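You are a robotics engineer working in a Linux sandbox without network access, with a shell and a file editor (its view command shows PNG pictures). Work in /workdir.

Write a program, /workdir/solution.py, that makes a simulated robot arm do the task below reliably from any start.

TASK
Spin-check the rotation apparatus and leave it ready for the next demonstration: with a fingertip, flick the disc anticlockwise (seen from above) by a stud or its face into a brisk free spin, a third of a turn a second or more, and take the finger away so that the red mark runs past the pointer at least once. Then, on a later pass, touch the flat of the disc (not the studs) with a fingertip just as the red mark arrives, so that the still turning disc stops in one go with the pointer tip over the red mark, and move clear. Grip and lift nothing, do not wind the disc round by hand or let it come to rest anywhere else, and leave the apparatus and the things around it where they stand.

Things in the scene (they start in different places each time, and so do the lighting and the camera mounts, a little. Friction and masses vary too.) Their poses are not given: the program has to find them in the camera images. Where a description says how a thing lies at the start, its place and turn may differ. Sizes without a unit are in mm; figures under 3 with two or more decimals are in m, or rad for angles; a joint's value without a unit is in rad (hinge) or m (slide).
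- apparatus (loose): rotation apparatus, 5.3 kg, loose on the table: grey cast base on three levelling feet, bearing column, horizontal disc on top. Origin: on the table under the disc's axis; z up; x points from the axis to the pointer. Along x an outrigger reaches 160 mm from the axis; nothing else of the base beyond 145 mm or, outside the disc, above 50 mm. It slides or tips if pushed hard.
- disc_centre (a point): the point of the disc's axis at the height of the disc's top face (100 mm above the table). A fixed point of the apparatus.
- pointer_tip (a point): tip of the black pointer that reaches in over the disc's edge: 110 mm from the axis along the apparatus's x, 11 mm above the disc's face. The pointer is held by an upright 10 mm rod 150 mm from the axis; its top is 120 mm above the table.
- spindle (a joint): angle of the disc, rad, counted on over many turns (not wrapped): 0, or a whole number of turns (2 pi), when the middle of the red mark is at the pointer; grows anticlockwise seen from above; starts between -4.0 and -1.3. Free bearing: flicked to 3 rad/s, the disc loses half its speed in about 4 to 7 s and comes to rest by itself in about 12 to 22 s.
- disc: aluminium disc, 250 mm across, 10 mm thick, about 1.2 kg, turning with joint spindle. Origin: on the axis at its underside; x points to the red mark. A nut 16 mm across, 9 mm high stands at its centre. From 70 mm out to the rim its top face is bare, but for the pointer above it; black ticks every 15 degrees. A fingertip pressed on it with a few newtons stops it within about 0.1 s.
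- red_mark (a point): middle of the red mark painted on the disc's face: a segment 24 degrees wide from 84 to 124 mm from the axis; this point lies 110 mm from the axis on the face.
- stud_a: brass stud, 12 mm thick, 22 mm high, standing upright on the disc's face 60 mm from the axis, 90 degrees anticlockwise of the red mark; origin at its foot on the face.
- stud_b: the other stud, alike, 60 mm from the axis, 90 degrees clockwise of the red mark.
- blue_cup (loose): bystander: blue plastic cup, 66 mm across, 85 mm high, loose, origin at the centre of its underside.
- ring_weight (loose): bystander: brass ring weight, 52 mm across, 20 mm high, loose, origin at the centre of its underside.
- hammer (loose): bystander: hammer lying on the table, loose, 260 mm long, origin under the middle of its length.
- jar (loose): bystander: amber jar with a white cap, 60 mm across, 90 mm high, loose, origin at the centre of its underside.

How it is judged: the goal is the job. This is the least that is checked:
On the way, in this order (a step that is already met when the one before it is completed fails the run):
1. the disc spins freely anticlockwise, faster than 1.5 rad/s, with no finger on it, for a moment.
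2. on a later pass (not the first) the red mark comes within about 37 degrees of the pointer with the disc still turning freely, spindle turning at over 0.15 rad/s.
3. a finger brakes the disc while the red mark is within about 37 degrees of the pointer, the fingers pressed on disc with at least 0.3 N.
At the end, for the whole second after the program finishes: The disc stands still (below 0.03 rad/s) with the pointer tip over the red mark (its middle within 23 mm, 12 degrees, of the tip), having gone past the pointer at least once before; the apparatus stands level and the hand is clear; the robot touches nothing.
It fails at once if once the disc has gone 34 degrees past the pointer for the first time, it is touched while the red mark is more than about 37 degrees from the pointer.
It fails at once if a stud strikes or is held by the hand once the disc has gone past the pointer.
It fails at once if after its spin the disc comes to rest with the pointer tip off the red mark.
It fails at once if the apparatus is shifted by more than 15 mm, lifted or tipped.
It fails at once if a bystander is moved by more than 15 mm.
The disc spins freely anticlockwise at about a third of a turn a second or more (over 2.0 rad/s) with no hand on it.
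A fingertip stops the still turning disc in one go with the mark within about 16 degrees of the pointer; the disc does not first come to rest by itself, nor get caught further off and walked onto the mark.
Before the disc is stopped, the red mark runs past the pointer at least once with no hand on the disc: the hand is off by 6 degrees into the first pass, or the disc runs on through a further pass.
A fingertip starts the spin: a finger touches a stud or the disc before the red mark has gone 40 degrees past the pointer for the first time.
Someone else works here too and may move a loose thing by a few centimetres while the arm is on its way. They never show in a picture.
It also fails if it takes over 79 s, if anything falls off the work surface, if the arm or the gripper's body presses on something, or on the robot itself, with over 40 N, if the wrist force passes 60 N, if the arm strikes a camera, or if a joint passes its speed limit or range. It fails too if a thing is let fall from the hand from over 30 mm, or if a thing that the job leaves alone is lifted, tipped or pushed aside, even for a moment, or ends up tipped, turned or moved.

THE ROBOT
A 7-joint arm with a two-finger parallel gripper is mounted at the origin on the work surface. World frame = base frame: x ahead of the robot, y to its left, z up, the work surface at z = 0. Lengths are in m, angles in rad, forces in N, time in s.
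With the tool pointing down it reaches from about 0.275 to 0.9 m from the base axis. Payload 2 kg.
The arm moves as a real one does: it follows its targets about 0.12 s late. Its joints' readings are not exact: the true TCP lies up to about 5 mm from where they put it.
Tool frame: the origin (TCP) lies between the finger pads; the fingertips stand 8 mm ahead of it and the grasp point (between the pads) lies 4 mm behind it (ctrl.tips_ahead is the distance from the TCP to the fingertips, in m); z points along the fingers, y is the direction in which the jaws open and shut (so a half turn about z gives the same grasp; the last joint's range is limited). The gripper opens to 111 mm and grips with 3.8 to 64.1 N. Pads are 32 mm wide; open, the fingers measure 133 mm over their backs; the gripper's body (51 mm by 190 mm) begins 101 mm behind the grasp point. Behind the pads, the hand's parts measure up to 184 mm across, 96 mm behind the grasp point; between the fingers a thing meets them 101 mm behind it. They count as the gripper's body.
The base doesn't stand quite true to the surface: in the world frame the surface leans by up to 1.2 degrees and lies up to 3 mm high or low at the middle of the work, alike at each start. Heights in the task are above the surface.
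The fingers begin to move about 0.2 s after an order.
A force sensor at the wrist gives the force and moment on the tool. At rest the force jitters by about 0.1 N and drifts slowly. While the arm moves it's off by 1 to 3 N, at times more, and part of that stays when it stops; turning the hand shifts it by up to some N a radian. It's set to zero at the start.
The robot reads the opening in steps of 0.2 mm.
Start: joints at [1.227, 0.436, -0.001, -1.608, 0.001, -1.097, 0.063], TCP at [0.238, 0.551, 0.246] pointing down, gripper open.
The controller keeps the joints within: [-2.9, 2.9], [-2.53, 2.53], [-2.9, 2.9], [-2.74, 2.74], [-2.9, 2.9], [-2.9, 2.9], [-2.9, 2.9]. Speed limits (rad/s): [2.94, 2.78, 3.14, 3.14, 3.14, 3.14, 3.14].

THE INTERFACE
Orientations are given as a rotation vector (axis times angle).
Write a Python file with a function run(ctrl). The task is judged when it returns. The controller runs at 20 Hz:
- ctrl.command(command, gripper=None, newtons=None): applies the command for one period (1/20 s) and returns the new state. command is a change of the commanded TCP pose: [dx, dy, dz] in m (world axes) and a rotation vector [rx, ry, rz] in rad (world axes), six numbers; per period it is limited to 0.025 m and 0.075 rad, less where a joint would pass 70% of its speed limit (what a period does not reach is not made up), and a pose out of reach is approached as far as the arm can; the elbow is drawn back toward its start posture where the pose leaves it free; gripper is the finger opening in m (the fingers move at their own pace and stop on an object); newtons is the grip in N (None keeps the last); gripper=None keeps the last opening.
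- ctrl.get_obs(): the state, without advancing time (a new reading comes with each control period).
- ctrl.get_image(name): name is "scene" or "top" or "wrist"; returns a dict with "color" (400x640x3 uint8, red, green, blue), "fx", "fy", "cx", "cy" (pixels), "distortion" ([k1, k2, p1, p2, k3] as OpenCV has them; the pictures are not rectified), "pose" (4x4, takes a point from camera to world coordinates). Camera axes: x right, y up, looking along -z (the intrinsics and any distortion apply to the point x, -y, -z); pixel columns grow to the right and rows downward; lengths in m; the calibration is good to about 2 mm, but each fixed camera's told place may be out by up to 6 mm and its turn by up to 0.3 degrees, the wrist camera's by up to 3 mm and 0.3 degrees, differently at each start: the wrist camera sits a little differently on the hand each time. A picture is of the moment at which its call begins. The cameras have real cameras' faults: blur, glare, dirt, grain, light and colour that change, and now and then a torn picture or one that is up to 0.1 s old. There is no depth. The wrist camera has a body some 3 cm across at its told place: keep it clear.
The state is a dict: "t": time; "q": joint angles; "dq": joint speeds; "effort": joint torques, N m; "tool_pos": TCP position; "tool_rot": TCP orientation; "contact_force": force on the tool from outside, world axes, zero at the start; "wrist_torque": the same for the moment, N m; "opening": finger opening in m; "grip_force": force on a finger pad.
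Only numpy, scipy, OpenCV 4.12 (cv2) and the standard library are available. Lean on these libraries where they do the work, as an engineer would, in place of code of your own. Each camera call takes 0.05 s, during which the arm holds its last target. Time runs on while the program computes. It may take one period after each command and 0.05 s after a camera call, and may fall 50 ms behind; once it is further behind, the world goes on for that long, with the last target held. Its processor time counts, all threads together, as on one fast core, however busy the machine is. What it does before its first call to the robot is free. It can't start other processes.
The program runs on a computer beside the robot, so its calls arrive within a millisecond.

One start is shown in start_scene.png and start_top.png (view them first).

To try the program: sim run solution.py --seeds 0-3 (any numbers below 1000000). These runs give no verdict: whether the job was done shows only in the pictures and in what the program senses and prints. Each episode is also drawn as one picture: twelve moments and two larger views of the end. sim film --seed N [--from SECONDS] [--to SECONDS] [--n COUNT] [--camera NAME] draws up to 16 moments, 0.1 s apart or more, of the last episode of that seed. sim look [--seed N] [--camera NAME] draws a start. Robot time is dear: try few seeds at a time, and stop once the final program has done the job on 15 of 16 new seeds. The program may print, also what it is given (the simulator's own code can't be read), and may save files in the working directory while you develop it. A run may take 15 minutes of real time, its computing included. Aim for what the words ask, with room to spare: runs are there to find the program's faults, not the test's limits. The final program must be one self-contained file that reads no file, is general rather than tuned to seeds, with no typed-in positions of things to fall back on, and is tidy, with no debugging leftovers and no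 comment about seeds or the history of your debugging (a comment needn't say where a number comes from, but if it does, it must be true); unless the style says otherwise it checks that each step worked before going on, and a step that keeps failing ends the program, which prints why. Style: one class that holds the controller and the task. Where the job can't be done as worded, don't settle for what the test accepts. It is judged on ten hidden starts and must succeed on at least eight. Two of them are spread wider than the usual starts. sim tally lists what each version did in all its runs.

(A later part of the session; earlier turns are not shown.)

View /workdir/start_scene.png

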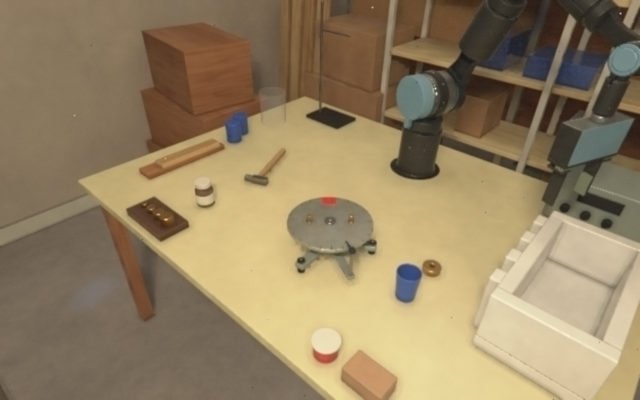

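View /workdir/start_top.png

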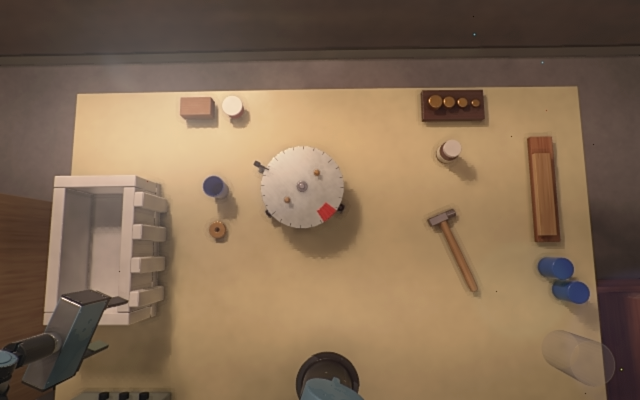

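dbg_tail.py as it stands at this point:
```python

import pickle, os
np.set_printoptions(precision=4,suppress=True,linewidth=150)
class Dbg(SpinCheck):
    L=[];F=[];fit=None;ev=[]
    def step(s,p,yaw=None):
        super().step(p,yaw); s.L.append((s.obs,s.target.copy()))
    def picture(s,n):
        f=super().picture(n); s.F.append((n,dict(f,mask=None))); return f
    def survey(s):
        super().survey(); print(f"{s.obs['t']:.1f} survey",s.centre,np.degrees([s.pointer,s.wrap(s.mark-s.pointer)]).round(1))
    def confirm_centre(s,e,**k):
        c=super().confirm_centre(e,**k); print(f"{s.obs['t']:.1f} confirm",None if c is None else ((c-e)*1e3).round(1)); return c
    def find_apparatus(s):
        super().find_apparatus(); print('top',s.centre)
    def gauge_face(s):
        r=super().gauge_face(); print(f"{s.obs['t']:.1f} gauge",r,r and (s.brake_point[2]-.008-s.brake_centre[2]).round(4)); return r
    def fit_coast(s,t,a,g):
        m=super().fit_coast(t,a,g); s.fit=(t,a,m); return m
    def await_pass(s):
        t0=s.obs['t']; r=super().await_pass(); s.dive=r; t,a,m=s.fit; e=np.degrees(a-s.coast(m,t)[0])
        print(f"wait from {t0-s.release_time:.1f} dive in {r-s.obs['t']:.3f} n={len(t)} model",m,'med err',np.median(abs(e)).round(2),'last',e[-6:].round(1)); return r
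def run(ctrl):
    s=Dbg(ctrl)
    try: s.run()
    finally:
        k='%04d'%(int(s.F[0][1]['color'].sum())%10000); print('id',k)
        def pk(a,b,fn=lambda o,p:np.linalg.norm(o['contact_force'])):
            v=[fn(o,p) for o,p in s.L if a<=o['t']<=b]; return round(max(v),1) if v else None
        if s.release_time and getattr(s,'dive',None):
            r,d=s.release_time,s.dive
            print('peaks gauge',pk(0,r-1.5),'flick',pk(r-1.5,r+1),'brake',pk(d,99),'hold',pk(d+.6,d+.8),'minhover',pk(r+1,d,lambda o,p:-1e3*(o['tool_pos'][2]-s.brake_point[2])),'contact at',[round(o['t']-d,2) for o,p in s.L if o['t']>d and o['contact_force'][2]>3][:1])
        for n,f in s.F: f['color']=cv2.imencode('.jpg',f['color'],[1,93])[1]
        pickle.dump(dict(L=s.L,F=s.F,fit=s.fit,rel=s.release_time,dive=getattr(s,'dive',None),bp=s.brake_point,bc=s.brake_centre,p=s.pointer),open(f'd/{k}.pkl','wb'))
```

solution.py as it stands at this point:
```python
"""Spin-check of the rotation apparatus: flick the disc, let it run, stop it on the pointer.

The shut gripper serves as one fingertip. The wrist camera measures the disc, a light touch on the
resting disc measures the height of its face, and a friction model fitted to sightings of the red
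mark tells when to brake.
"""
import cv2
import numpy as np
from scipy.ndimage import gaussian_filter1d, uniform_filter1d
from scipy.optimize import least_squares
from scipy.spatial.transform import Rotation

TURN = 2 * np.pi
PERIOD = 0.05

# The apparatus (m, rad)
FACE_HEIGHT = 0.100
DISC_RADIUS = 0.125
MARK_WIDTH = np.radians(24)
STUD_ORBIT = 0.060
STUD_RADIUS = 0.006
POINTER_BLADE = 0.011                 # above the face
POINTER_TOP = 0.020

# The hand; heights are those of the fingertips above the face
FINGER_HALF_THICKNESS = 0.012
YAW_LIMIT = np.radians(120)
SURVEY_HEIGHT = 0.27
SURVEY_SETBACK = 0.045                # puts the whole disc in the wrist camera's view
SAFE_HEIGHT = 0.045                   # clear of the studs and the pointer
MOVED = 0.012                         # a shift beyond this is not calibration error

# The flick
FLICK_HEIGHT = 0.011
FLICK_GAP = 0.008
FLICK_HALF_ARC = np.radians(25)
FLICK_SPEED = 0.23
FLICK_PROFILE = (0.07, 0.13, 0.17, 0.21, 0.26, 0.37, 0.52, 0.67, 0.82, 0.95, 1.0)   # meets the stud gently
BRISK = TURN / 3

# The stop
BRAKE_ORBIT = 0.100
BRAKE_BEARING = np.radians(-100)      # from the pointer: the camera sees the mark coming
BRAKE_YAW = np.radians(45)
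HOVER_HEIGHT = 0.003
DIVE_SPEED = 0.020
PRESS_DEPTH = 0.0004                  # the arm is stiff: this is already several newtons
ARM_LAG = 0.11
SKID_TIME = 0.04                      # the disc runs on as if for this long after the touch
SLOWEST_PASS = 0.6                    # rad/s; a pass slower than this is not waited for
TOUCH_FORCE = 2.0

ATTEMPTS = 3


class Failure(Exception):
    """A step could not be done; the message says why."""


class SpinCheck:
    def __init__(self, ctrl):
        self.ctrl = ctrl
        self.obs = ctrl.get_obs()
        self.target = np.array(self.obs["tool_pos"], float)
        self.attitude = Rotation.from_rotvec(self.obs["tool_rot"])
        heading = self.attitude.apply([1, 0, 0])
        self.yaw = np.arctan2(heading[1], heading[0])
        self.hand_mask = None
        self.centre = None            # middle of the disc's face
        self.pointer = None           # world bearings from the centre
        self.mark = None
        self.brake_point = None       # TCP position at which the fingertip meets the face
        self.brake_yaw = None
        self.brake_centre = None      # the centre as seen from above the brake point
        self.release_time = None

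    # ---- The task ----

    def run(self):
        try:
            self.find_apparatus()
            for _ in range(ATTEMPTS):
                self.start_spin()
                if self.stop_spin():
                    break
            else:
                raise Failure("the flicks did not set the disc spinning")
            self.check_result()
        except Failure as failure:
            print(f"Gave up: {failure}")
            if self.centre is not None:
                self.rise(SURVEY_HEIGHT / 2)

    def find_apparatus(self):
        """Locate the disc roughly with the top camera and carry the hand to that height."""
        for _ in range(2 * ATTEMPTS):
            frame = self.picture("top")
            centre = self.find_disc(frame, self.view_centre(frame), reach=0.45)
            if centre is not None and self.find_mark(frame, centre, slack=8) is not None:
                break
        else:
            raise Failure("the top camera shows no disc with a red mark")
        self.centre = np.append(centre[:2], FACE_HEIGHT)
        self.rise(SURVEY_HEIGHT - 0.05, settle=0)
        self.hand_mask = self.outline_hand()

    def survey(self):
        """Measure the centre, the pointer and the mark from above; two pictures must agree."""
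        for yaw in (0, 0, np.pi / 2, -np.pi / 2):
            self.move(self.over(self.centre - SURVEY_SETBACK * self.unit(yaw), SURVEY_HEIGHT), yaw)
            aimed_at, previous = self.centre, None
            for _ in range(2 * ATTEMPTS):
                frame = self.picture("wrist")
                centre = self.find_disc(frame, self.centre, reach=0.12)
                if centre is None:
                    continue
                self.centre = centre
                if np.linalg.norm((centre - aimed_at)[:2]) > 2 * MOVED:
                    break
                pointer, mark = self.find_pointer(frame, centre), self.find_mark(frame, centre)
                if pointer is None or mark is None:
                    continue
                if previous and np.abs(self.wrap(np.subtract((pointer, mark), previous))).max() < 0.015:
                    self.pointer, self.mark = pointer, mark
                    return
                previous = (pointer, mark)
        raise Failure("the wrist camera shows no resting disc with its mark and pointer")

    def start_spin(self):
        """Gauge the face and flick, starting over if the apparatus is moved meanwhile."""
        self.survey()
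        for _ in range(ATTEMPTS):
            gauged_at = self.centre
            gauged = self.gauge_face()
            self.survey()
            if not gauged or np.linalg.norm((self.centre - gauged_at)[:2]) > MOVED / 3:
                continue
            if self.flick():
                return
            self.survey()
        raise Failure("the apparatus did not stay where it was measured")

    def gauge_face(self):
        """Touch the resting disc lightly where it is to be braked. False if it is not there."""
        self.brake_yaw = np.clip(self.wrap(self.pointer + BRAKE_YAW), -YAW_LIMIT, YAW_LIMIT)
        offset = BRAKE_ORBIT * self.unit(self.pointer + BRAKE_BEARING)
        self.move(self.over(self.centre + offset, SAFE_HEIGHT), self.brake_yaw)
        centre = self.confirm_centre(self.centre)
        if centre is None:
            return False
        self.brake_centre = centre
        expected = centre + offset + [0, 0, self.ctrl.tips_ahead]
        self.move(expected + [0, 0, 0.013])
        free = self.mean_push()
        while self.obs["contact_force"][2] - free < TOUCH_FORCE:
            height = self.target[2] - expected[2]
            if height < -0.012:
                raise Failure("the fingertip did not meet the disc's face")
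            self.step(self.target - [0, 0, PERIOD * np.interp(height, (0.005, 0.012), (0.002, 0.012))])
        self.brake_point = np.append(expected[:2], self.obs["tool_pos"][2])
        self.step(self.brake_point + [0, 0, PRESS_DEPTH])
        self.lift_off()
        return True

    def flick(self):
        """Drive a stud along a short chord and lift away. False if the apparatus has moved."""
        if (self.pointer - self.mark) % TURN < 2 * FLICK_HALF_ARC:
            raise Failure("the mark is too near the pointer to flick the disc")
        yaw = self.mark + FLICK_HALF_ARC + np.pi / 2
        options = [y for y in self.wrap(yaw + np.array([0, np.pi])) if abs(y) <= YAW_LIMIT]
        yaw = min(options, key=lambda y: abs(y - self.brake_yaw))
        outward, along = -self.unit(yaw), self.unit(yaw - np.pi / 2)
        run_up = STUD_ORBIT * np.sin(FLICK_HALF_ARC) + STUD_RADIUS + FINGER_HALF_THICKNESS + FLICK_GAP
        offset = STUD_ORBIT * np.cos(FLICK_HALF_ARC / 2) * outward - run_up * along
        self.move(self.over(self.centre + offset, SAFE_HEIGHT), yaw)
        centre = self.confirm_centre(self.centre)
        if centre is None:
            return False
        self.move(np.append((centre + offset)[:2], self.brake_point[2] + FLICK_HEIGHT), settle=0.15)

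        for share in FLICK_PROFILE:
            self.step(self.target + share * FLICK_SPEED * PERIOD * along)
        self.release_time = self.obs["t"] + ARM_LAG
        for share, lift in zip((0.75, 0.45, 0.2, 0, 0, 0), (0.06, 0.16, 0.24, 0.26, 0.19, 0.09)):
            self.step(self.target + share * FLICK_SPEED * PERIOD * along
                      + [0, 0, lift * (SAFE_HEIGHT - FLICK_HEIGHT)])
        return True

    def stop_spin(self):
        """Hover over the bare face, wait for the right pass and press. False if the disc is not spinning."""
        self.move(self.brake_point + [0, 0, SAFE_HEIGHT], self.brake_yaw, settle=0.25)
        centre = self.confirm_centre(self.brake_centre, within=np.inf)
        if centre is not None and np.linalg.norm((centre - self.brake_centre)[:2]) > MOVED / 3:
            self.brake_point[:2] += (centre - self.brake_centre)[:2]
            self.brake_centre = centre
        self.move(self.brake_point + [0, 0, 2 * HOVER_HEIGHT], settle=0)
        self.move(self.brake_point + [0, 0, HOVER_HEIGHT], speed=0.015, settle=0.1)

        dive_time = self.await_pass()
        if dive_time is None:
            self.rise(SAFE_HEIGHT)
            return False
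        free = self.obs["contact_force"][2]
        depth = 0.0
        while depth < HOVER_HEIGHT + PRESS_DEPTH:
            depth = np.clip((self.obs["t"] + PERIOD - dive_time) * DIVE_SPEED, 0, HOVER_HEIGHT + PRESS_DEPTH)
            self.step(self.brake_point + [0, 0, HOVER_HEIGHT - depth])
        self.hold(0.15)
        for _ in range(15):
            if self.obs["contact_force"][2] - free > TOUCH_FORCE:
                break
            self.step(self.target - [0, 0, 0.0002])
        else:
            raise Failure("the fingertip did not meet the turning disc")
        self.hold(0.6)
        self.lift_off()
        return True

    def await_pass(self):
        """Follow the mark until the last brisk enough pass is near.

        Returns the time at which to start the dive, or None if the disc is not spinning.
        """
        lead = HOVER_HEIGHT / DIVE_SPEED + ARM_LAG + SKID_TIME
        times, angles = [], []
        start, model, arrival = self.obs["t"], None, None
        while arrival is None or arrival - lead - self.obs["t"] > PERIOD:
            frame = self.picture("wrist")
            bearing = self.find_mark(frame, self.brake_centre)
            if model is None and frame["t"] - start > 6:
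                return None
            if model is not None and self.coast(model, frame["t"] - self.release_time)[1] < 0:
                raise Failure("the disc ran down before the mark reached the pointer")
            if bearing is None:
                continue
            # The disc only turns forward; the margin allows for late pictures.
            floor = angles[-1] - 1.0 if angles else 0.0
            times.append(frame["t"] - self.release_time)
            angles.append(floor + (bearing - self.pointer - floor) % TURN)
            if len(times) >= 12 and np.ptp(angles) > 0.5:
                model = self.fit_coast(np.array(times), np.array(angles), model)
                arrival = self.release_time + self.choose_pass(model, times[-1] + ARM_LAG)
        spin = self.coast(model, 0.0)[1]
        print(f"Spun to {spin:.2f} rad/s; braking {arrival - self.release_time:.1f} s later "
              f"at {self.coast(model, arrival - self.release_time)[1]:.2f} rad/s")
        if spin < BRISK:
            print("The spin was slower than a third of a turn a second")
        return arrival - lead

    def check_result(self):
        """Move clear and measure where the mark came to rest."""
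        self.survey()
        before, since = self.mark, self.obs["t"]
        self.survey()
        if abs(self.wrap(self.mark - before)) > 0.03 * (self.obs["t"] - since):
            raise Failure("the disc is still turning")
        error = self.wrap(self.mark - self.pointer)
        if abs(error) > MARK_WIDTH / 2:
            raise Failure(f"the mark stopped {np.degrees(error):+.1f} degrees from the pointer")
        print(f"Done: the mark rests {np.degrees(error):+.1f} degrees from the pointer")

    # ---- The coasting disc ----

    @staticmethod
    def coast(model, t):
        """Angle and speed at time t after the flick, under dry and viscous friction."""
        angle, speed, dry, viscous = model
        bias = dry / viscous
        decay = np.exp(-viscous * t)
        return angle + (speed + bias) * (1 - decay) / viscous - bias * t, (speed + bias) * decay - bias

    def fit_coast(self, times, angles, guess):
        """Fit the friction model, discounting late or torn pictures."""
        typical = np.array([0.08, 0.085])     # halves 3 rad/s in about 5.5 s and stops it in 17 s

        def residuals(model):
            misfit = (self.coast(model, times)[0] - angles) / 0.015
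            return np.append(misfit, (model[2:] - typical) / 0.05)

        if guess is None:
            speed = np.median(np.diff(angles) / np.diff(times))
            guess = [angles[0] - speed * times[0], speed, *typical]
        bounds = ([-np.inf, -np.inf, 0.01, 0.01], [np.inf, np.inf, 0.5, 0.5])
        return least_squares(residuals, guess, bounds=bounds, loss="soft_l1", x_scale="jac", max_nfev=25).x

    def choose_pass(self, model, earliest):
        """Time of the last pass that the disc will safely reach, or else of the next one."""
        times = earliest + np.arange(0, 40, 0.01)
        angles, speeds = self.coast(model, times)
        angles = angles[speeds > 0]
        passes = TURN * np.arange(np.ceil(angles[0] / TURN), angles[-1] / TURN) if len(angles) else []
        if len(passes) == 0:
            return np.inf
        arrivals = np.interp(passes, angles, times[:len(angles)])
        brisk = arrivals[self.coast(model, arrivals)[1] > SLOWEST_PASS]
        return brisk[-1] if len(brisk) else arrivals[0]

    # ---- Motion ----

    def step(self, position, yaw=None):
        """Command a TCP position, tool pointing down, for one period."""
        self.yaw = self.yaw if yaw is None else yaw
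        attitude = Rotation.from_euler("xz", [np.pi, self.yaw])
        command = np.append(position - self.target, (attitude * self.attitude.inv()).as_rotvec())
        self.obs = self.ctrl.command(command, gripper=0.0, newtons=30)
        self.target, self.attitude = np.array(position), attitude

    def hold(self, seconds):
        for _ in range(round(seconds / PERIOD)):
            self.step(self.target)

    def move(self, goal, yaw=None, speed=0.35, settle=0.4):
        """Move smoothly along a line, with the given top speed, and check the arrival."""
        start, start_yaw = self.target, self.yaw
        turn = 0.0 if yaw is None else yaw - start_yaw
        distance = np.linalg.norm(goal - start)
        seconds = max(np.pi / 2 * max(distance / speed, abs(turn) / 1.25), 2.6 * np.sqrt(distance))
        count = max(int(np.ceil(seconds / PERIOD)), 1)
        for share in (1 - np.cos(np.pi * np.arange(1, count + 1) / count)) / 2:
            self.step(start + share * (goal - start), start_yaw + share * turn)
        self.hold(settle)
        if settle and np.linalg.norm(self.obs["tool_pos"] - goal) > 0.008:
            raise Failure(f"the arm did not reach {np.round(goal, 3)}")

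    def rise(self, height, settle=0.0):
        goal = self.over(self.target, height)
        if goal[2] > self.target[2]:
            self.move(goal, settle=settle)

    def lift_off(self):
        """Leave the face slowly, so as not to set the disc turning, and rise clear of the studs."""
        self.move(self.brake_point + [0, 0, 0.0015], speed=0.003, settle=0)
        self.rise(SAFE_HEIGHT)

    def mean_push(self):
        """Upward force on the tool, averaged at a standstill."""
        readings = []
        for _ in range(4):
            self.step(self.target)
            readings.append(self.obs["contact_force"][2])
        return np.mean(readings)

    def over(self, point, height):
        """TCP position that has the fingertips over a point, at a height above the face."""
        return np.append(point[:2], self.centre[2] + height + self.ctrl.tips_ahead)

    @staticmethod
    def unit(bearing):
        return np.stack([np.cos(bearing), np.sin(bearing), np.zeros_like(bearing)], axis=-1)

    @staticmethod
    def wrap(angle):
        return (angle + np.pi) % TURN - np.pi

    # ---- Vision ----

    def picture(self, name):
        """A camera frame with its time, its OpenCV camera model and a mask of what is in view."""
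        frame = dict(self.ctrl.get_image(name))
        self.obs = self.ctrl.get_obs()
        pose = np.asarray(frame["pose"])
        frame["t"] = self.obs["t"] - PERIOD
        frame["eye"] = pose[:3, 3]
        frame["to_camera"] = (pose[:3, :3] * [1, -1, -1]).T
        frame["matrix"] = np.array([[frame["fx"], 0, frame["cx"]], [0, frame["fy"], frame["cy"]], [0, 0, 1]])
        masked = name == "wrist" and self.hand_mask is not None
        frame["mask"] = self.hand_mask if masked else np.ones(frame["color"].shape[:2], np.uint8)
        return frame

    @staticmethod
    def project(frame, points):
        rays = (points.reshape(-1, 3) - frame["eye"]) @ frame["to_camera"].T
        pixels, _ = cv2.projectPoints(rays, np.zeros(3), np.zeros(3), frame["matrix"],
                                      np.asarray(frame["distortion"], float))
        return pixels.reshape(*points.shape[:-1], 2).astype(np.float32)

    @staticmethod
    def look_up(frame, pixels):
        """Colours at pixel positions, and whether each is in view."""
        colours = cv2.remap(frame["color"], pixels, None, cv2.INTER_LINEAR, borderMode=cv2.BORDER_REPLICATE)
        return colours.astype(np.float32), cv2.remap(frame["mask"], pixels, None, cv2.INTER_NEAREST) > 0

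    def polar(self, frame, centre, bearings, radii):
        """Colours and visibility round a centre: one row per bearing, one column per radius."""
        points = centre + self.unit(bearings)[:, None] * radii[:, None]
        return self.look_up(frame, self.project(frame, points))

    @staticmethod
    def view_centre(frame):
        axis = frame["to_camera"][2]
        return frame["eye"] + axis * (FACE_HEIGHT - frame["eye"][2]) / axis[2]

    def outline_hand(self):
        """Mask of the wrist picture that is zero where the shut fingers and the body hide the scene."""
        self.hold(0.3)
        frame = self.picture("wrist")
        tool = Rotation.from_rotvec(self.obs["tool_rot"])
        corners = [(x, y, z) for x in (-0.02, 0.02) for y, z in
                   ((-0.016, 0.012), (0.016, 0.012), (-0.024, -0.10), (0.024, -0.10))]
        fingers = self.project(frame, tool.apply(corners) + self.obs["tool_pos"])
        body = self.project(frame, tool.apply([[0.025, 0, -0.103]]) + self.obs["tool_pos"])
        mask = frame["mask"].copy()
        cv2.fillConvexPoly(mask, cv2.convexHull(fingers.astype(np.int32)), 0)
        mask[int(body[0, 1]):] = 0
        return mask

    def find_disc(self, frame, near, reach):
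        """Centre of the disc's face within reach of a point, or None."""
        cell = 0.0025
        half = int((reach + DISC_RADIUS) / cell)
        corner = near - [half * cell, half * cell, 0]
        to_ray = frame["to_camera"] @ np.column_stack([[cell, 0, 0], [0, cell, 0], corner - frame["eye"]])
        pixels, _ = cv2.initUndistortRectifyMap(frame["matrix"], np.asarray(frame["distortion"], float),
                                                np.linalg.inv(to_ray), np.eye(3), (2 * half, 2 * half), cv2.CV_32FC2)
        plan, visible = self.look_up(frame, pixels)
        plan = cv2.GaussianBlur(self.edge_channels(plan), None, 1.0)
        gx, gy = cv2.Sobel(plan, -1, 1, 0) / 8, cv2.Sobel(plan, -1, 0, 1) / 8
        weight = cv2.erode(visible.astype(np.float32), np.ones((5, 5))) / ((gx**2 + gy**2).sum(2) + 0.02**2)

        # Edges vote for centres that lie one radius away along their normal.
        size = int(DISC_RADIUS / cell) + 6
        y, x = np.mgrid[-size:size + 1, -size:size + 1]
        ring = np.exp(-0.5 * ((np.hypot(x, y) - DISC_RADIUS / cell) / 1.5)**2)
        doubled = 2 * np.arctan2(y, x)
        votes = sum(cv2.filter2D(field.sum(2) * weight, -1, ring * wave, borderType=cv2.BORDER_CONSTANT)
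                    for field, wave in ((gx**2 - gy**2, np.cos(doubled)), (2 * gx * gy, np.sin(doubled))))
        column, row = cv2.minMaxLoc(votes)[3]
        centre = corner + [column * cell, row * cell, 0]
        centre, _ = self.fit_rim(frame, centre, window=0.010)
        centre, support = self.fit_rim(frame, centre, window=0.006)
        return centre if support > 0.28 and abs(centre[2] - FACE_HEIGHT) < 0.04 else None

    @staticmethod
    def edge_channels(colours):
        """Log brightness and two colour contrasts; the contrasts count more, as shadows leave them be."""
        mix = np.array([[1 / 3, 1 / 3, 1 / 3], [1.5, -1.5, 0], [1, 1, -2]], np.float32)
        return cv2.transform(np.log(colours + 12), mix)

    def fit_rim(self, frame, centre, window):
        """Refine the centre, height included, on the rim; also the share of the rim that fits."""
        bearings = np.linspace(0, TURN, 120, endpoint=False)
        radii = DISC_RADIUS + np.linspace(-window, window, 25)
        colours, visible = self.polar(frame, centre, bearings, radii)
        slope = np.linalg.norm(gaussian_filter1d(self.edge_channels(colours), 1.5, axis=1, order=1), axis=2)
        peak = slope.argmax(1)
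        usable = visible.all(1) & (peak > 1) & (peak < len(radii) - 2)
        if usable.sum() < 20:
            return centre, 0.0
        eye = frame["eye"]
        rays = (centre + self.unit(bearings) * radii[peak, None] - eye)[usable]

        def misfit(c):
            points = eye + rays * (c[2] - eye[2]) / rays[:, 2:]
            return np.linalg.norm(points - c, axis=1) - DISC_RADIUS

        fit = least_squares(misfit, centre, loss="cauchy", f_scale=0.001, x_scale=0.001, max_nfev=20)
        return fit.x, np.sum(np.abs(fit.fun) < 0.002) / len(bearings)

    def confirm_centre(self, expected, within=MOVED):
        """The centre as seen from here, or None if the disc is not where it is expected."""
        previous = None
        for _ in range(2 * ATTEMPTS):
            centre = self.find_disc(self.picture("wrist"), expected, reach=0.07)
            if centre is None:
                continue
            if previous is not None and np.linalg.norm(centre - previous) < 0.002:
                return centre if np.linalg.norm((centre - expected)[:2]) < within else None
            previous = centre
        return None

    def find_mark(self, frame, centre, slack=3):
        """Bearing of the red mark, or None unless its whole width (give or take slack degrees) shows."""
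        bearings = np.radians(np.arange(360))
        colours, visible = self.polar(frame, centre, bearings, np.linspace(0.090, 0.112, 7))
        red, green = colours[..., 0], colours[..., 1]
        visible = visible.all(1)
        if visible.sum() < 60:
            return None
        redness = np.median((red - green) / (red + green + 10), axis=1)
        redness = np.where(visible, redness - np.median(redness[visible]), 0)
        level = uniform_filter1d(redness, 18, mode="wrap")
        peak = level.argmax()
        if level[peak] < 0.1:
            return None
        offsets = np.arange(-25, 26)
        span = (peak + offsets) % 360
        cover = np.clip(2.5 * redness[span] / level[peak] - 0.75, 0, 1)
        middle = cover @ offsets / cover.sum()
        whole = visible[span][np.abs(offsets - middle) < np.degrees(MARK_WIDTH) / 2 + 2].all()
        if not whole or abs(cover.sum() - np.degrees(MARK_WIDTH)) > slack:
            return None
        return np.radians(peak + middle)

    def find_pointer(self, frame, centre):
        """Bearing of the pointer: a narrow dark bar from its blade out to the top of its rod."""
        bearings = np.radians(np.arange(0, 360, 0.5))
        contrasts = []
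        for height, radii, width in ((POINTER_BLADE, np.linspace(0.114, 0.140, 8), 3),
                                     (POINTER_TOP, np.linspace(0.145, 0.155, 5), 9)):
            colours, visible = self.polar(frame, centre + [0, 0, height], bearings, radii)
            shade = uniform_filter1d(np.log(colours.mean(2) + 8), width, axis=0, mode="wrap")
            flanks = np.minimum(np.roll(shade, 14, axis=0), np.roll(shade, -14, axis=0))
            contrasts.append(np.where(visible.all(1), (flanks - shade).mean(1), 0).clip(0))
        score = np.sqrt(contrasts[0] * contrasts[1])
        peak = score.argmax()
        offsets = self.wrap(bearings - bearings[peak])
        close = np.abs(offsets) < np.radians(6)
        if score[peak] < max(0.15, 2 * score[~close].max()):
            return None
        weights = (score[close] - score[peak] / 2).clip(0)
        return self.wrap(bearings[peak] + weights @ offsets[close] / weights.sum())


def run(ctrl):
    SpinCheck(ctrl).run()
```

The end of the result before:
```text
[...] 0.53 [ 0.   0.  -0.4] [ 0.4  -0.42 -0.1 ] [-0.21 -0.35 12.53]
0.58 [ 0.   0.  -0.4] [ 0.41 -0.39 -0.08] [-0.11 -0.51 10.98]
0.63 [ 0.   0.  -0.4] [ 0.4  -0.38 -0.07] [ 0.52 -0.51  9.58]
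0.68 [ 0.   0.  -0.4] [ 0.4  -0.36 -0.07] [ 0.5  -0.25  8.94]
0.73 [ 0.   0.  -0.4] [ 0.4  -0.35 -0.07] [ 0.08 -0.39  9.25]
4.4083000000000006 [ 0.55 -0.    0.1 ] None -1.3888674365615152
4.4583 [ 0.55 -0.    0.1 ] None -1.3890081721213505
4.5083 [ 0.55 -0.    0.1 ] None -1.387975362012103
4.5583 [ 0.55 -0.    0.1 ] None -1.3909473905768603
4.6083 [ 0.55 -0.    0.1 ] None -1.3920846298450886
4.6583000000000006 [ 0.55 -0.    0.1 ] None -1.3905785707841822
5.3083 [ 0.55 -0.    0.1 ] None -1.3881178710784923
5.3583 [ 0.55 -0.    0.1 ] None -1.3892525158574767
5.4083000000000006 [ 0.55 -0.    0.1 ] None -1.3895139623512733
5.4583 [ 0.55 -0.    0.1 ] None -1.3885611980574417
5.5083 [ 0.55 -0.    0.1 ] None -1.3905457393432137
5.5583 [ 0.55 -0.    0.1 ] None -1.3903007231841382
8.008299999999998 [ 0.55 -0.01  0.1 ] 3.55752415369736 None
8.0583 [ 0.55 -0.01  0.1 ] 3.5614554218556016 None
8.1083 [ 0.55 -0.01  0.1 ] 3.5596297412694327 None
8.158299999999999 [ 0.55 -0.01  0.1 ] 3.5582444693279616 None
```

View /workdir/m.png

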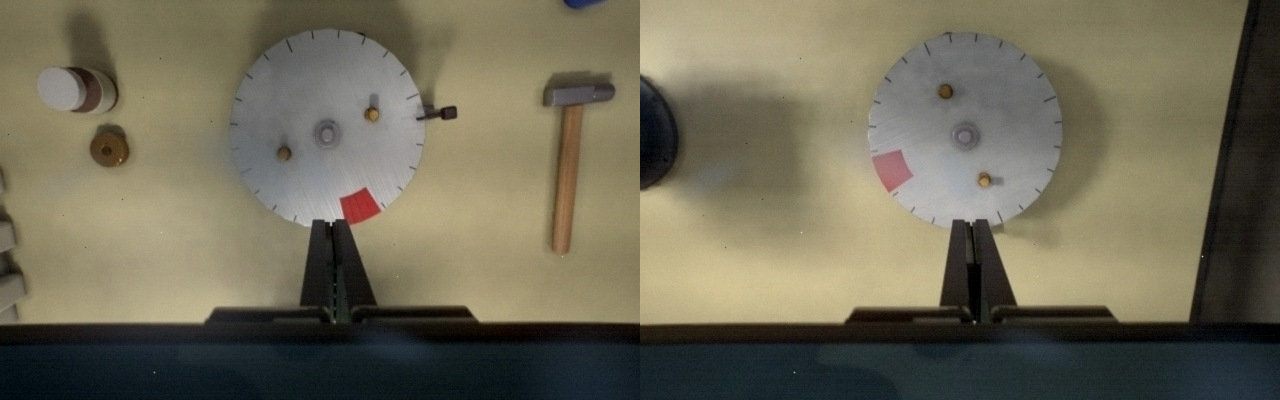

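```bash
cd /workdir; python3 - <<'E'
s=open('solution.py').read()
def rep(a,b):
    global s
    assert s.count(a)==1,a
    s=s.replace(a,b)
rep("DIVE_SPEED = 0.020","DIVE_SPEED = 0.012")
rep("PRESS_DEPTH = 0.0004 ","PRESS_DEPTH = 0.0003 ")
rep("TOUCH_FORCE = 2.0\n","TOUCH_FORCE = 2.0\nBRAKE_FORCE = 5.0\nFORCE_GAIN = 5e-6                     # m per N, each period\n")
rep('''        """Locate the disc roughly with the top camera and carry the hand to that height."""''','''        """Locate the disc, the mark and the pointer roughly with the top camera, and raise the hand."""''')
rep('''            if centre is not None and self.find_mark(frame, centre, slack=8) is not None:
                break
        else:
            raise Failure("the top camera shows no disc with a red mark")
''','''            if centre is not None:
                self.mark = self.find_mark(frame, centre, slack=8)
                self.pointer = self.find_pointer(frame, centre)
                break
        else:
            raise Failure("the top camera shows no disc")
''')
a=s.index("        for yaw in (0, 0, np.pi / 2"); b=s.index("    def start_spin")
s=s[:a]+'''        yaws = list(np.radians([0, 40, -40, 80, -80]))
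        for _ in range(len(yaws)):
            yaw = min(yaws, key=self.fingers_hide_something)
            aimed_at, previous = self.centre, None
            self.move(self.over(aimed_at - SURVEY_SETBACK * self.unit(yaw), SURVEY_HEIGHT), yaw)
            for _ in range(2 * ATTEMPTS):
                frame = self.picture("wrist")
                centre = self.find_disc(frame, self.centre, reach=0.12)
                if centre is None:
                    continue
                self.centre = centre
                if np.linalg.norm((centre - aimed_at)[:2]) > 2 * MOVED:
                    break
                seen = (self.find_pointer(frame, centre), self.find_mark(frame, centre))
                self.pointer = self.pointer if seen[0] is None else seen[0]
                self.mark = self.mark if seen[1] is None else seen[1]
                if None in seen:
                    continue
                if previous and np.abs(self.wrap(np.subtract(seen, previous))).max() < 0.015:
                    return
                previous = seen
            else:
                yaws.remove(yaw)
        raise Failure("the wrist camera shows no resting disc with its mark and pointer")

    def fingers_hide_something(self, yaw):
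        """Whether the fingers would cover the mark or the pointer in a survey with this yaw."""
        known = [bearing for bearing in (self.pointer, self.mark) if bearing is not None]
        return any(abs(self.wrap(bearing - yaw - np.pi)) < np.radians(35) for bearing in known)

'''+s[b:]
rep('''        self.hold(0.6)
        self.lift_off()
''','''        for _ in range(14):
            excess = self.obs["contact_force"][2] - free - BRAKE_FORCE
            self.step(self.target + [0, 0, FORCE_GAIN * excess])
        self.mark = self.pointer
        self.lift_off()
''')
open('solution.py','w').write(s)
E
cat solution.py dbg_tail.py > dbg.py; sim run dbg.py --seeds 6-11 | grep -v "drawn"
```

```text
seed 6: ran (32.63 s, 0.13 s of it while the program computed)
  peaks (forces smoothed over 0.04 s; joint_speed as a share of its limit): {'wrist_N': 13.29, 'joint_speed': 0.22}
  printed:
    top [ 0.5468 -0.0005  0.1   ]
    4.3 survey [ 0.5499 -0.0028  0.102 ] [-79.7 -76.5]
    6.2 confirm [0.6 0.4 2.7]
    13.3 gauge True -0.002
    15.2 survey [ 0.55   -0.0026  0.1022] [-79.7 -76.6]
    16.9 confirm [-1.2  1.1  1.7]
    19.4 confirm [0.1 0.  0.2]
    Spun to 3.90 rad/s; braking 8.3 s later at 1.05 rad/s
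    wait from 2.1 dive in 0.002 n=49 model [-6.5445  3.8979  0.1252  0.0942] med err 0.17 last [-0.2  0.  -0.1  0.2  0.   0.2]
    30.6 survey [ 0.5501 -0.0041  0.1024] [-79.4  -1.6]
    31.2 survey [ 0.55   -0.0041  0.103 ] [-79.4  -1.5]
    Done: the mark rests -1.5 degrees from the pointer
    id 0622
    peaks gauge 5.9 flick 12.4 brake 16.8 hold 10.3 minhover -3.9 contact at [np.float64(0.4)]
seed 7: ran (28.72 s, 0.12 s of it while the program computed)
  peaks (forces smoothed over 0.04 s; joint_speed as a share of its limit): {'wrist_N': 13.17, 'joint_speed': 0.4}
  printed:
    top [0.5917 0.0651 0.1   ]
    4.3 survey [0.5947 0.0623 0.1019] [-36.7 177.5]
    6.1 confirm [0.8 1.2 1. ]
    12.2 gauge True 0.0004
    14.0 survey [0.5949 0.0624 0.1019] [-36.7 176.6]
    16.1 confirm [ 1.7 -0.3  2.1]
    19.5 confirm [-0.   0.1  0.2]
    Spun to 3.86 rad/s; braking 5.4 s later at 1.75 rad/s
    wait from 3.0 dive in 0.027 n=19 model [-8.2198  3.8595  0.0911  0.1115] med err 0.03 last [ 0.   0.1 -0.1 -0.  -0.   0. ]
    26.8 survey [0.5947 0.0626 0.1016] [-36.8   0.9]
    27.4 survey [0.5947 0.0625 0.1014] [-36.8   0.8]
    Done: the mark rests +0.8 degrees from the pointer
    id 4294
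    peaks gauge 5.4 flick 8.5 brake 14.2 hold 11.8 minhover -3.0 contact at [np.float64(0.42)]
seed 8: ran (30.27 s, 0.17 s of it while the program computed)
  peaks (forces smoothed over 0.04 s; joint_speed as a share of its limit): {'wrist_N': 8.95, 'joint_speed': 0.47}
  printed:
    top [0.5087 0.1035 0.1   ]
    4.0 survey [0.5088 0.1019 0.1017] [ 22.1 -95.1]
    6.0 confirm [ 1.  -0.  -0.4]
    11.3 gauge True 0.002
    13.3 survey [0.5089 0.1019 0.1017] [ 22.  -96.6]
    15.1 confirm [0.6 0.  1.3]
    17.6 confirm [ 0.1  0.3 -0.1]
    Spun to 4.21 rad/s; braking 7.6 s later at 1.39 rad/s
    wait from 2.2 dive in 0.027 n=42 model [-7.098   4.2117  0.054   0.1228] med err 0.26 last [-0.   0.   0.1  0.3  0.2  0.4]
    28.3 survey [0.5089 0.1019 0.1021] [22.1 -3.1]
    28.9 survey [0.5089 0.1019 0.1019] [22.1 -3.2]
    Done: the mark rests -3.2 degrees from the pointer
    id 5089
    peaks gauge 4.3 flick 5.8 brake 10.8 hold 6.8 minhover -4.0 contact at [np.float64(0.37)]
seed 9: ran (36.63 s, 0.18 s of it while the program computed)
  peaks (forces smoothed over 0.04 s; joint_speed as a share of its limit): {'wrist_N': 11.15, 'joint_speed': 0.4}
  printed:
    top [ 0.6455 -0.0175  0.1   ]
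    4.7 survey [ 0.6389 -0.0254  0.1031] [-171.9 -118.4]
    7.0 confirm [-0.9  3.8  1.6]
    13.7 gauge True -0.0006
    15.9 survey [ 0.6394 -0.0251  0.1032] [-171.7 -118.6]
    17.7 confirm [0.6 0.6 0.9]
    22.3 confirm [-0.1 -0.2 -0. ]
    Spun to 3.95 rad/s; braking 11.1 s later at 1.11 rad/s
    wait from 4.3 dive in 0.026 n=54 model [-13.4213   3.9549   0.084    0.0737] med err 0.14 last [-0.1  0.1 -0.1  0.  -0.1 -0.1]
    34.6 survey [ 0.6395 -0.0251  0.1029] [-171.7   -4.4]
    35.2 survey [ 0.6394 -0.0251  0.103 ] [-171.7   -4.4]
    Done: the mark rests -4.4 degrees from the pointer
    id 8377
    peaks gauge 3.1 flick 8.6 brake 12.4 hold 7.0 minhover -3.1 contact at [np.float64(0.32)]
seed 10: ran (30.53 s, 0.08 s of it while the program computed)
  peaks (forces smoothed over 0.04 s; joint_speed as a share of its limit): {'wrist_N': 21.88, 'joint_speed': 0.4}
  printed:
    top [ 0.5442 -0.0226  0.1   ]
    4.5 survey [ 0.5433 -0.0241  0.0992] [-102.4 -149.9]
    6.3 confirm [3.3 2.3 2. ]
    11.8 gauge True 0.0016
    13.6 survey [ 0.5435 -0.0239  0.099 ] [-102.5 -149.9]
    15.3 confirm [-0.4 -1.8  1.9]
    19.4 confirm [-0.   0.2  0. ]
    Spun to 4.24 rad/s; braking 8.2 s later at 1.26 rad/s
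    wait from 3.7 dive in 0.013 n=33 model [-8.1208  4.2371  0.0976  0.1055] med err 0.07 last [-0.1 -0.1 -0.1 -0.  -0.   0. ]
    28.6 survey [ 0.5437 -0.0239  0.0984] [-102.4   -0.5]
    29.1 survey [ 0.5435 -0.024   0.0991] [-102.3   -0.5]
    Done: the mark rests -0.5 degrees from the pointer
    id 3084
    peaks gauge 3.9 flick 10.3 brake 23.8 hold 14.9 minhover -3.1 contact at [np.float64(0.39)]
seed 11: ran (34.21 s, 0.16 s of it while the program computed)
  peaks (forces smoothed over 0.04 s; joint_speed as a share of its limit): {'wrist_N': 7.97, 'joint_speed': 0.36}
  printed:
    top [ 0.611  -0.0773  0.1   ]
    4.9 survey [ 0.6142 -0.0855  0.1005] [125. 154.]
    8.1 confirm [ 5.9  3.1 -0.2]
    12.2 gauge True 0.0046
    15.3 survey [ 0.6144 -0.0855  0.1002] [125.  154.2]
    17.1 confirm [2.4 0.5 2.5]
    20.8 confirm [-0.3  0.2 -0.4]
    Spun to 3.92 rad/s; braking 8.5 s later at 1.36 rad/s
    wait from 3.4 dive in 0.043 n=24 model [-8.5     3.9244  0.0835  0.0882] med err 0.09 last [ 0.1  0.1 -0.  -0.  -0.1 -0.1]
    32.2 survey [ 0.6145 -0.0856  0.0999] [124.9  -3.8]
    32.8 survey [ 0.6145 -0.0854  0.1   ] [124.9  -3.8]
    Done: the mark rests -3.8 degrees from the pointer
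    id 1827
    peaks gauge 3.6 flick 7.0 brake 10.0 hold 5.6 minhover -3.7 contact at [np.float64(0.36)]
6 run
```

```bash
cd /workdir; cat > an2.py <<'E'
import pickle,numpy as np,glob
from solution import *
S=SpinCheck.__new__(SpinCheck)
for k in glob.glob('d/[0-9]*.pkl'):
    D=pickle.load(open(k,'rb'));t,a,m=D['fit']
    A=np.ceil(a[-1]/TURN)*TURN; tt=np.arange(0,30,.002); ta=tt[np.argmax(S.coast(m,tt)[0]>A)]
    out=[]
    for cut in (60,120,215,360):
        u=a<A-np.radians(cut)
        if u.sum()<12: out.append(None);continue
        g=None
        for n in range(12,u.sum()+1): g=S.fit_coast(t[:n],a[:n],g)
        out.append((int(u.sum()),round(float(np.degrees(S.coast(g,ta)[0]-A)),1)))
    d=np.sort(np.degrees(S.wrap(a))); gaps=np.diff(np.r_[d,d[0]+360]); 
    print(k,out,'blind',[(int(d[i]),int(d[i]+gaps[i])) for i in np.where(gaps>25)[0]])
E
python3 an2.py
```

```text
d/4095.pkl [(20, -0.2), (18, 1.4), None, None] blind [(-145, -69), (-36, 136)]
d/2886.pkl [(60, -0.3), (56, 1.3), (37, 3.7), (32, -22.3)] blind [(-143, -71), (-34, 123)]
d/5089.pkl [(37, -0.9), (35, -3.2), (21, -1.7), (17, 19.5)] blind [(-142, -70), (-38, 125)]
d/8377.pkl [(45, 0.4), (42, 2.0), (25, -0.4), (22, -25.5)] blind [(-137, -70), (-30, 135)]
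d/1827.pkl [(19, 0.3), (16, -7.6), (16, -7.6), None] blind [(27, 290)]
d/4294.pkl [(17, 0.1), (15, 3.4), None, None] blind [(-142, -66), (-49, 126)]
d/3084.pkl [(26, 0.4), (23, 1.3), None, None] blind [(-144, -71), (-34, 127)]
d/0173.pkl [(23, 0.0), (21, -0.6), None, None] blind [(-142, -69), (-34, 127)]
d/0622.pkl [(41, -0.0), (38, 2.3), (22, 5.3), (18, -16.0)] blind [(-143, -70), (-35, 125)]
```

```bash
cd /workdir; cat > an3.py <<'E'
import pickle,numpy as np,glob
np.set_printoptions(precision=3,suppress=True,linewidth=150)
for k in glob.glob('d/[0-9]*.pkl'):
    D=pickle.load(open(k,'rb'));L=D['L'];bp=D['bp']
    g=[o for o,p in L if o['t']<D['rel']-2 and o['tool_pos'][2]<bp[2]+1e-5][0]
    b=[o for o,p in L if o['t']>D['dive'] and o['contact_force'][2]>2.5][-1]
    print(k,'dz',round((b['tool_pos'][2]-bp[2])*1e3,2),b['contact_force'][2].round(1),g['contact_force'][2].round(1),'dq',b['q']-g['q'],'q',b['q'], 'maxq7',max(abs(o['q'][6]) for o,p in L).round(2))
w=lambda a:(a+180)%360-180
for st in ([45,100,-165,-120],[45,100,145,-165,-120]):
  for lim in (120,130):
    T=[]
    for p in range(-180,180,5):
        for m in range(-230,-70,5):
            fs=[f for f in (w(p+m+115),w(p+m+295)) if abs(f)<=lim]; ys=[y for y in (w(p+s) for s in st) if abs(y)<=lim]
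            T.append(min(abs(f-y) for f in fs for y in ys))
    print(st,lim,np.percentile(T,[50,90,99,100]))
E
python3 an3.py
```

```text
d/4095.pkl dz 0.02 3.5 4.0 dq [ 0.009  0.004 -0.012  0.004  0.008 -0.003 -0.007] q [ 0.221  0.44  -0.13  -2.04   0.088 -0.669  0.749] maxq7 0.77
d/2886.pkl dz -0.02 3.8 2.8 dq [-0.088 -0.027  0.118 -0.03  -0.086  0.009  0.08 ] q [ 0.34   0.476  0.001 -1.95  -0.    -0.714  1.244] maxq7 2.32
d/5089.pkl dz 0.01 2.9 3.5 dq [-0.022 -0.007  0.029 -0.008 -0.021  0.003  0.02 ] q [ 0.101  0.496 -0.029 -1.917  0.02  -0.729 -1.111] maxq7 1.13
d/8377.pkl dz -0.02 2.9 2.2 dq [ 0.041  0.015 -0.063  0.017  0.051 -0.005 -0.041] q [ 0.235  0.669 -0.085 -1.588  0.068 -0.887  2.22 ] maxq7 2.27
d/1827.pkl dz -0.01 3.0 2.5 dq [-0.016 -0.004  0.027 -0.008 -0.021  0.     0.016] q [-0.083  0.725  0.133 -1.446 -0.106 -0.978 -2.018] maxq7 2.05
d/4294.pkl dz -0.02 3.5 2.3 dq [ 0.032  0.011 -0.043  0.012  0.032 -0.004 -0.029] q [ 0.154  0.507 -0.122 -1.912  0.088 -0.728 -0.164] maxq7 1.22
d/3084.pkl dz 0.02 2.9 3.0 dq [ 0.034  0.012 -0.043  0.012  0.031 -0.006 -0.03 ] q [ 0.276  0.437 -0.198 -2.061  0.136 -0.657  0.989] maxq7 1.05
d/0173.pkl dz -0.02 3.3 1.9 dq [-0.013 -0.004  0.017 -0.003 -0.013 -0.001  0.012] q [ 0.183  0.442 -0.124 -2.035  0.084 -0.672  0.925] maxq7 0.94
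d/0622.pkl dz -0.02 3.7 2.5 dq [-0.022 -0.007  0.028 -0.008 -0.02   0.003  0.019] q [ 0.154  0.404 -0.095 -2.098  0.062 -0.641  0.622] maxq7 0.9
[45, 100, -165, -120] 120 [20. 60. 80. 95.]
[45, 100, -165, -120] 130 [20. 55. 80. 80.]
[45, 100, 145, -165, -120] 120 [15. 55. 80. 95.]
[45, 100, 145, -165, -120] 130 [15. 50. 80. 80.]
```

```bash
cd /workdir; python3 - <<'E'
s=open('solution.py').read()
def rep(a,b):
    global s
    assert s.count(a)==1,a
    s=s.replace(a,b)
rep("YAW_LIMIT = np.radians(120)","YAW_LIMIT = np.radians(125)")
rep("FLICK_SPEED = 0.23","FLICK_SPEED = 0.24")
rep("""BRAKE_BEARING = np.radians(-100)      # from the pointer: the camera sees the mark coming
BRAKE_YAW = np.radians(45)
""","""# Fingertip bearing and hand yaw, from the pointer, with which the wrist camera sees the mark arrive
BRAKE_STANCES = np.radians([(-100, 45), (-115, 100), (50, -165), (90, -125)])
""")
rep("SKID_TIME = 0.04 ","SKID_TIME = 0.02 ")
rep("""        self.brake_yaw = None
""","""        self.brake_yaw = None
        self.flick_yaw = None
""")
rep("""        self.brake_yaw = np.clip(self.wrap(self.pointer + BRAKE_YAW), -YAW_LIMIT, YAW_LIMIT)
        offset = BRAKE_ORBIT * self.unit(self.pointer + BRAKE_BEARING)
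""","""        offset = BRAKE_ORBIT * self.unit(bearing)
""")
rep("def gauge_face(self):","def gauge_face(self, bearing):")
rep("""            gauged_at = self.centre
            gauged = self.gauge_face()
            self.survey()
            if not gauged or np.linalg.norm((self.centre - gauged_at)[:2]) > MOVED / 3:
                continue
""","""            centre, pointer = self.centre, self.pointer
            self.flick_yaw, self.brake_yaw, bearing = self.plan_stance()
            gauged = self.gauge_face(bearing)
            self.survey()
            shifted = np.linalg.norm((self.centre - centre)[:2]) > MOVED / 3
            if not gauged or shifted or abs(self.wrap(self.pointer - pointer)) > 0.05:
                continue
""")
rep('''    def gauge_face(''','''    def plan_stance(self):
        """Flick yaw, brake yaw and brake bearing that need the least turning once the disc runs."""
        flick_yaws = self.wrap(self.mark + FLICK_HALF_ARC + np.array([np.pi / 2, -np.pi / 2]))
        options = [(flick_yaw, brake_yaw, bearing) for flick_yaw in flick_yaws
                   for bearing, brake_yaw in self.wrap(self.pointer + BRAKE_STANCES)
                   if max(abs(flick_yaw), abs(brake_yaw)) <= YAW_LIMIT]
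        return min(options, key=lambda option: abs(option[0] - option[1]))

    def gauge_face(''')
rep("""        yaw = self.mark + FLICK_HALF_ARC + np.pi / 2
        options = [y for y in self.wrap(yaw + np.array([0, np.pi])) if abs(y) <= YAW_LIMIT]
        yaw = min(options, key=lambda y: abs(y - self.brake_yaw))
""","""        # The planned yaw, brought up to date with the mark; the studs repeat every half turn.
        yaw = self.flick_yaw + self.wrap(2 * (self.mark + FLICK_HALF_ARC + np.pi / 2 - self.flick_yaw)) / 2
""")
rep("abs(turn) / 1.25","abs(turn) / 1.35")
open('solution.py','w').write(s)
t=open('dbg_tail.py').read()
t=t.replace("def gauge_face(s):","def gauge_face(s,b):").replace("super().gauge_face();","super().gauge_face(b); print('stance',np.degrees([s.flick_yaw,s.brake_yaw,s.wrap(b-s.pointer)]).round());")
t=t.replace("'last',e[-6:].round(1))","'last seen',np.degrees(s.wrap(a[-1])).round())")
open('dbg_tail.py','w').write(t)
E
rm d/[0-9]*.pkl; cat solution.py dbg_tail.py > dbg.py; sim run dbg.py --seeds 12-19 | grep -v "drawn"
```

```text
seed 12: ran (34.01 s, 0.21 s of it while the program computed)
  peaks (forces smoothed over 0.04 s; joint_speed as a share of its limit): {'wrist_N': 14.32, 'joint_speed': 0.33}
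  printed:
    top [0.6145 0.0529 0.1   ]
    4.4 survey [0.6167 0.0453 0.1036] [-145.8 -174.7]
    6.2 confirm [-0.5  1.1  0.4]
    stance [ -26.  -46. -115.]
    12.7 gauge True -0.0001
    14.5 survey [0.6175 0.0459 0.1039] [-145.7 -174.5]
    16.2 confirm [-0.6  0.3  0.7]
    19.0 confirm [0.  0.1 0. ]
    Spun to 4.39 rad/s; braking 10.6 s later at 1.26 rad/s
    wait from 2.4 dive in 0.038 n=44 model [-8.4562  4.3946  0.0559  0.0931] med err 0.16 last seen -35.0
    32.0 survey [0.6177 0.046  0.1036] [-145.8    2.3]
    32.6 survey [0.6173 0.0462 0.1034] [-145.6    2.4]
    Done: the mark rests +2.4 degrees from the pointer
    id 4656
    peaks gauge 4.3 flick 14.0 brake 15.2 hold 15.2 minhover -3.4 contact at [np.float64(0.41)]
seed 13: ran (39.25 s, 0.15 s of it while the program computed)
  peaks (forces smoothed over 0.04 s; joint_speed as a share of its limit): {'wrist_N': 12.28, 'joint_speed': 0.45}
  printed:
    top [0.603  0.0713 0.1   ]
    4.4 survey [0.6042 0.061  0.1023] [168.3 142.9]
    7.6 confirm [-5.6  5.4  1.2]
    stance [-114.  -92. -115.]
    13.6 gauge True 0.0008
    16.8 survey [0.6046 0.0613 0.1024] [168.4 143.1]
    20.4 confirm [-5.2  6.3  0.5]
    22.9 confirm [ 0.3  0.4 -0.1]
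    Spun to 4.61 rad/s; braking 10.0 s later at 1.48 rad/s
    wait from 2.2 dive in -0.236 n=50 model [-2.9179  4.6064  0.0438  0.0958] med err 0.17 last seen -17.0
    37.2 survey [0.6047 0.0613 0.1026] [168.5   5.4]
    37.8 survey [0.6046 0.0614 0.1028] [168.5   5.4]
    Done: the mark rests +5.4 degrees from the pointer
    id 3008
    peaks gauge 3.6 flick 10.3 brake 13.7 hold 9.4 minhover -3.7 contact at [np.float64(0.49)]
seed 14: ran (32.06 s, 0.16 s of it while the program computed)
  peaks (forces smoothed over 0.04 s; joint_speed as a share of its limit): {'wrist_N': 7.47, 'joint_speed': 0.4}
  printed:
    top [ 0.6375 -0.0881  0.1   ]
    5.2 survey [ 0.6403 -0.1008  0.1022] [ -75.7 -130. ]
    7.3 confirm [3.3 2.5 0.5]
    stance [ 89. 119.  50.]
    12.4 gauge True 0.0025
    14.6 survey [ 0.6406 -0.1005  0.1017] [ -75.9 -129.7]
    16.3 confirm [ 3.  -0.   2.1]
    18.9 confirm [ 0.1 -0.1 -0. ]
    Spun to 4.12 rad/s; braking 7.1 s later at 1.67 rad/s
    wait from 2.2 dive in 0.027 n=30 model [-7.399   4.1195  0.1467  0.0701] med err 0.25 last seen -45.0
    30.1 survey [ 0.6398 -0.0995  0.1012] [-75.6   0.2]
    30.6 survey [ 0.6397 -0.0993  0.1017] [-75.6   0.2]
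    Done: the mark rests +0.2 degrees from the pointer
    id 8544
    peaks gauge 3.2 flick 8.9 brake 6.6 hold 3.6 minhover -3.7 contact at [np.float64(0.37)]
seed 15: ran (38.68 s, 0.18 s of it while the program computed)
  peaks (forces smoothed over 0.04 s; joint_speed as a share of its limit): {'wrist_N': 8.06, 'joint_speed': 0.44}
  printed:
    top [ 0.5895 -0.0064  0.1   ]
    4.5 survey [ 0.5903 -0.012   0.1033] [  44.  -141.4]
    6.9 confirm [-0.1 -2.5 -0.2]
    stance [  18.   89. -100.]
    12.7 gauge True 0.0012
    15.0 survey [ 0.5905 -0.0119  0.1032] [  44.  -141.3]
    16.8 confirm [0.6 0.1 1.6]
    20.1 confirm [ 0.3 -0.   0.2]
    Spun to 4.34 rad/s; braking 13.9 s later at 0.51 rad/s
    wait from 3.0 dive in 0.035 n=74 model [-7.9852  4.3371  0.0508  0.1163] med err 0.21 last seen -33.0
    36.6 survey [ 0.5906 -0.0119  0.1031] [44.3 -3.4]
    37.2 survey [ 0.5906 -0.0119  0.1031] [44.3 -3.4]
    Done: the mark rests -3.4 degrees from the pointer
    id 5097
    peaks gauge 3.8 flick 14.9 brake 7.6 hold 5.1 minhover -3.7 contact at [np.float64(0.36)]
seed 16: ran (36.36 s, 0.16 s of it while the program computed)
  peaks (forces smoothed over 0.04 s; joint_speed as a share of its limit): {'wrist_N': 6.3, 'joint_speed': 0.44}
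  printed:
    top [ 0.6189 -0.0359  0.1   ]
    4.7 survey [ 0.6205 -0.0376  0.1029] [  43.1 -133.5]
    7.0 confirm [ 3.4 -0.5 -0.1]
    stance [  25.   88. -100.]
    12.4 gauge True 0.0018
    14.7 survey [ 0.6205 -0.0375  0.1028] [  43.  -133.3]
    16.4 confirm [ 0.6 -0.4  2.1]
    19.6 confirm [ 0.1 -0.2  0.2]
    Spun to 4.41 rad/s; braking 12.0 s later at 0.83 rad/s
    wait from 2.8 dive in 0.015 n=74 model [-7.8249  4.4142  0.0453  0.1141] med err 0.26 last seen -35.0
    34.4 survey [ 0.6205 -0.0377  0.1028] [43.1 -2.4]
    34.9 survey [ 0.6205 -0.0376  0.1032] [43.  -2.3]
    Done: the mark rests -2.3 degrees from the pointer
    id 0300
    peaks gauge 2.4 flick 6.8 brake 8.0 hold 4.2 minhover -3.7 contact at [np.float64(0.38)]
seed 17: ran (32.45 s, 0.1 s of it while the program computed)
  peaks (forces smoothed over 0.04 s; joint_speed as a share of its limit): {'wrist_N': 11.84, 'joint_speed': 0.22}
  printed:
    top [ 0.555  -0.1206  0.1   ]
    5.0 survey [ 0.5625 -0.1324  0.1029] [-75.7 163.7]
    6.7 confirm [1.6 2.3 2.1]
    stance [  23.   24. -115.]
    14.0 gauge True -0.002
    15.8 survey [ 0.5629 -0.1323  0.1025] [-75.7 163.8]
    17.6 confirm [0.9 2.1 2. ]
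    20.2 confirm [0.1 0.2 0.4]
    Spun to 4.20 rad/s; braking 7.6 s later at 1.62 rad/s
    wait from 2.3 dive in 0.037 n=27 model [-8.5524  4.199   0.1153  0.0807] med err 0.24 last seen -45.0
    30.4 survey [ 0.5628 -0.1321  0.1032] [-75.6  -1. ]
    31.1 survey [ 0.5628 -0.1322  0.1031] [-75.6  -1. ]
    Done: the mark rests -1.0 degrees from the pointer
    id 0109
    peaks gauge 4.7 flick 7.4 brake 14.3 hold 10.8 minhover -3.9 contact at [np.float64(0.36)]
seed 18: ran (33.54 s, 0.14 s of it while the program computed)
  peaks (forces smoothed over 0.04 s; joint_speed as a share of its limit): {'wrist_N': 10.2, 'joint_speed': 0.32}
  printed:
    top [0.5116 0.0497 0.1   ]
    4.2 survey [0.5105 0.0419 0.1033] [-12.7 -79.6]
    6.0 confirm [ 1.2 -0.4 -0.2]
    stance [  23.   32. -100.]
    12.3 gauge True -0.0002
    14.2 survey [0.5108 0.0418 0.1021] [-13.  -80.3]
    15.9 confirm [0.6 0.2 2.4]
    18.4 confirm [ 0.   0.  -0.1]
    Spun to 4.33 rad/s; braking 10.3 s later at 1.21 rad/s
    wait from 2.1 dive in 0.017 n=64 model [-6.8309  4.3258  0.0447  0.1035] med err 0.35 last seen -35.0
    31.5 survey [0.5112 0.0421 0.1016] [-13.  -2.]
    32.1 survey [0.511  0.0421 0.1023] [-13.   -1.9]
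    Done: the mark rests -1.9 degrees from the pointer
    id 8549
    peaks gauge 4.7 flick 6.6 brake 10.5 hold 7.6 minhover -4.0 contact at [np.float64(0.38)]
seed 19: ran (34.66 s, 0.11 s of it while the program computed)
  peaks (forces smoothed over 0.04 s; joint_speed as a share of its limit): {'wrist_N': 13.2, 'joint_speed': 0.46}
  printed:
    top [ 0.5564 -0.0191  0.1   ]
    4.7 survey [ 0.5538 -0.0299  0.1013] [173.4 179.7]
    7.8 confirm [0.9 3.5 0.3]
    stance [ -72.  -87. -115.]
    12.9 gauge True 0.0023
    16.0 survey [ 0.5542 -0.0298  0.1012] [173.5 179.5]
    18.8 confirm [0.6 3.4 0.4]
    21.5 confirm [ 0.1  0.2 -0.2]
    Spun to 4.41 rad/s; braking 7.2 s later at 1.71 rad/s
    wait from 2.4 dive in 0.019 n=24 model [-8.4444  4.4142  0.09    0.0978] med err 0.14 last seen -46.0
    32.7 survey [ 0.5542 -0.0298  0.1012] [173.6   8.6]
    33.2 survey [ 0.5542 -0.0298  0.1011] [173.6   8.5]
    Done: the mark rests +8.5 degrees from the pointer
    id 6347
    peaks gauge 2.1 flick 13.4 brake 13.3 hold 13.3 minhover -3.0 contact at [np.float64(0.48)]
8 run
```

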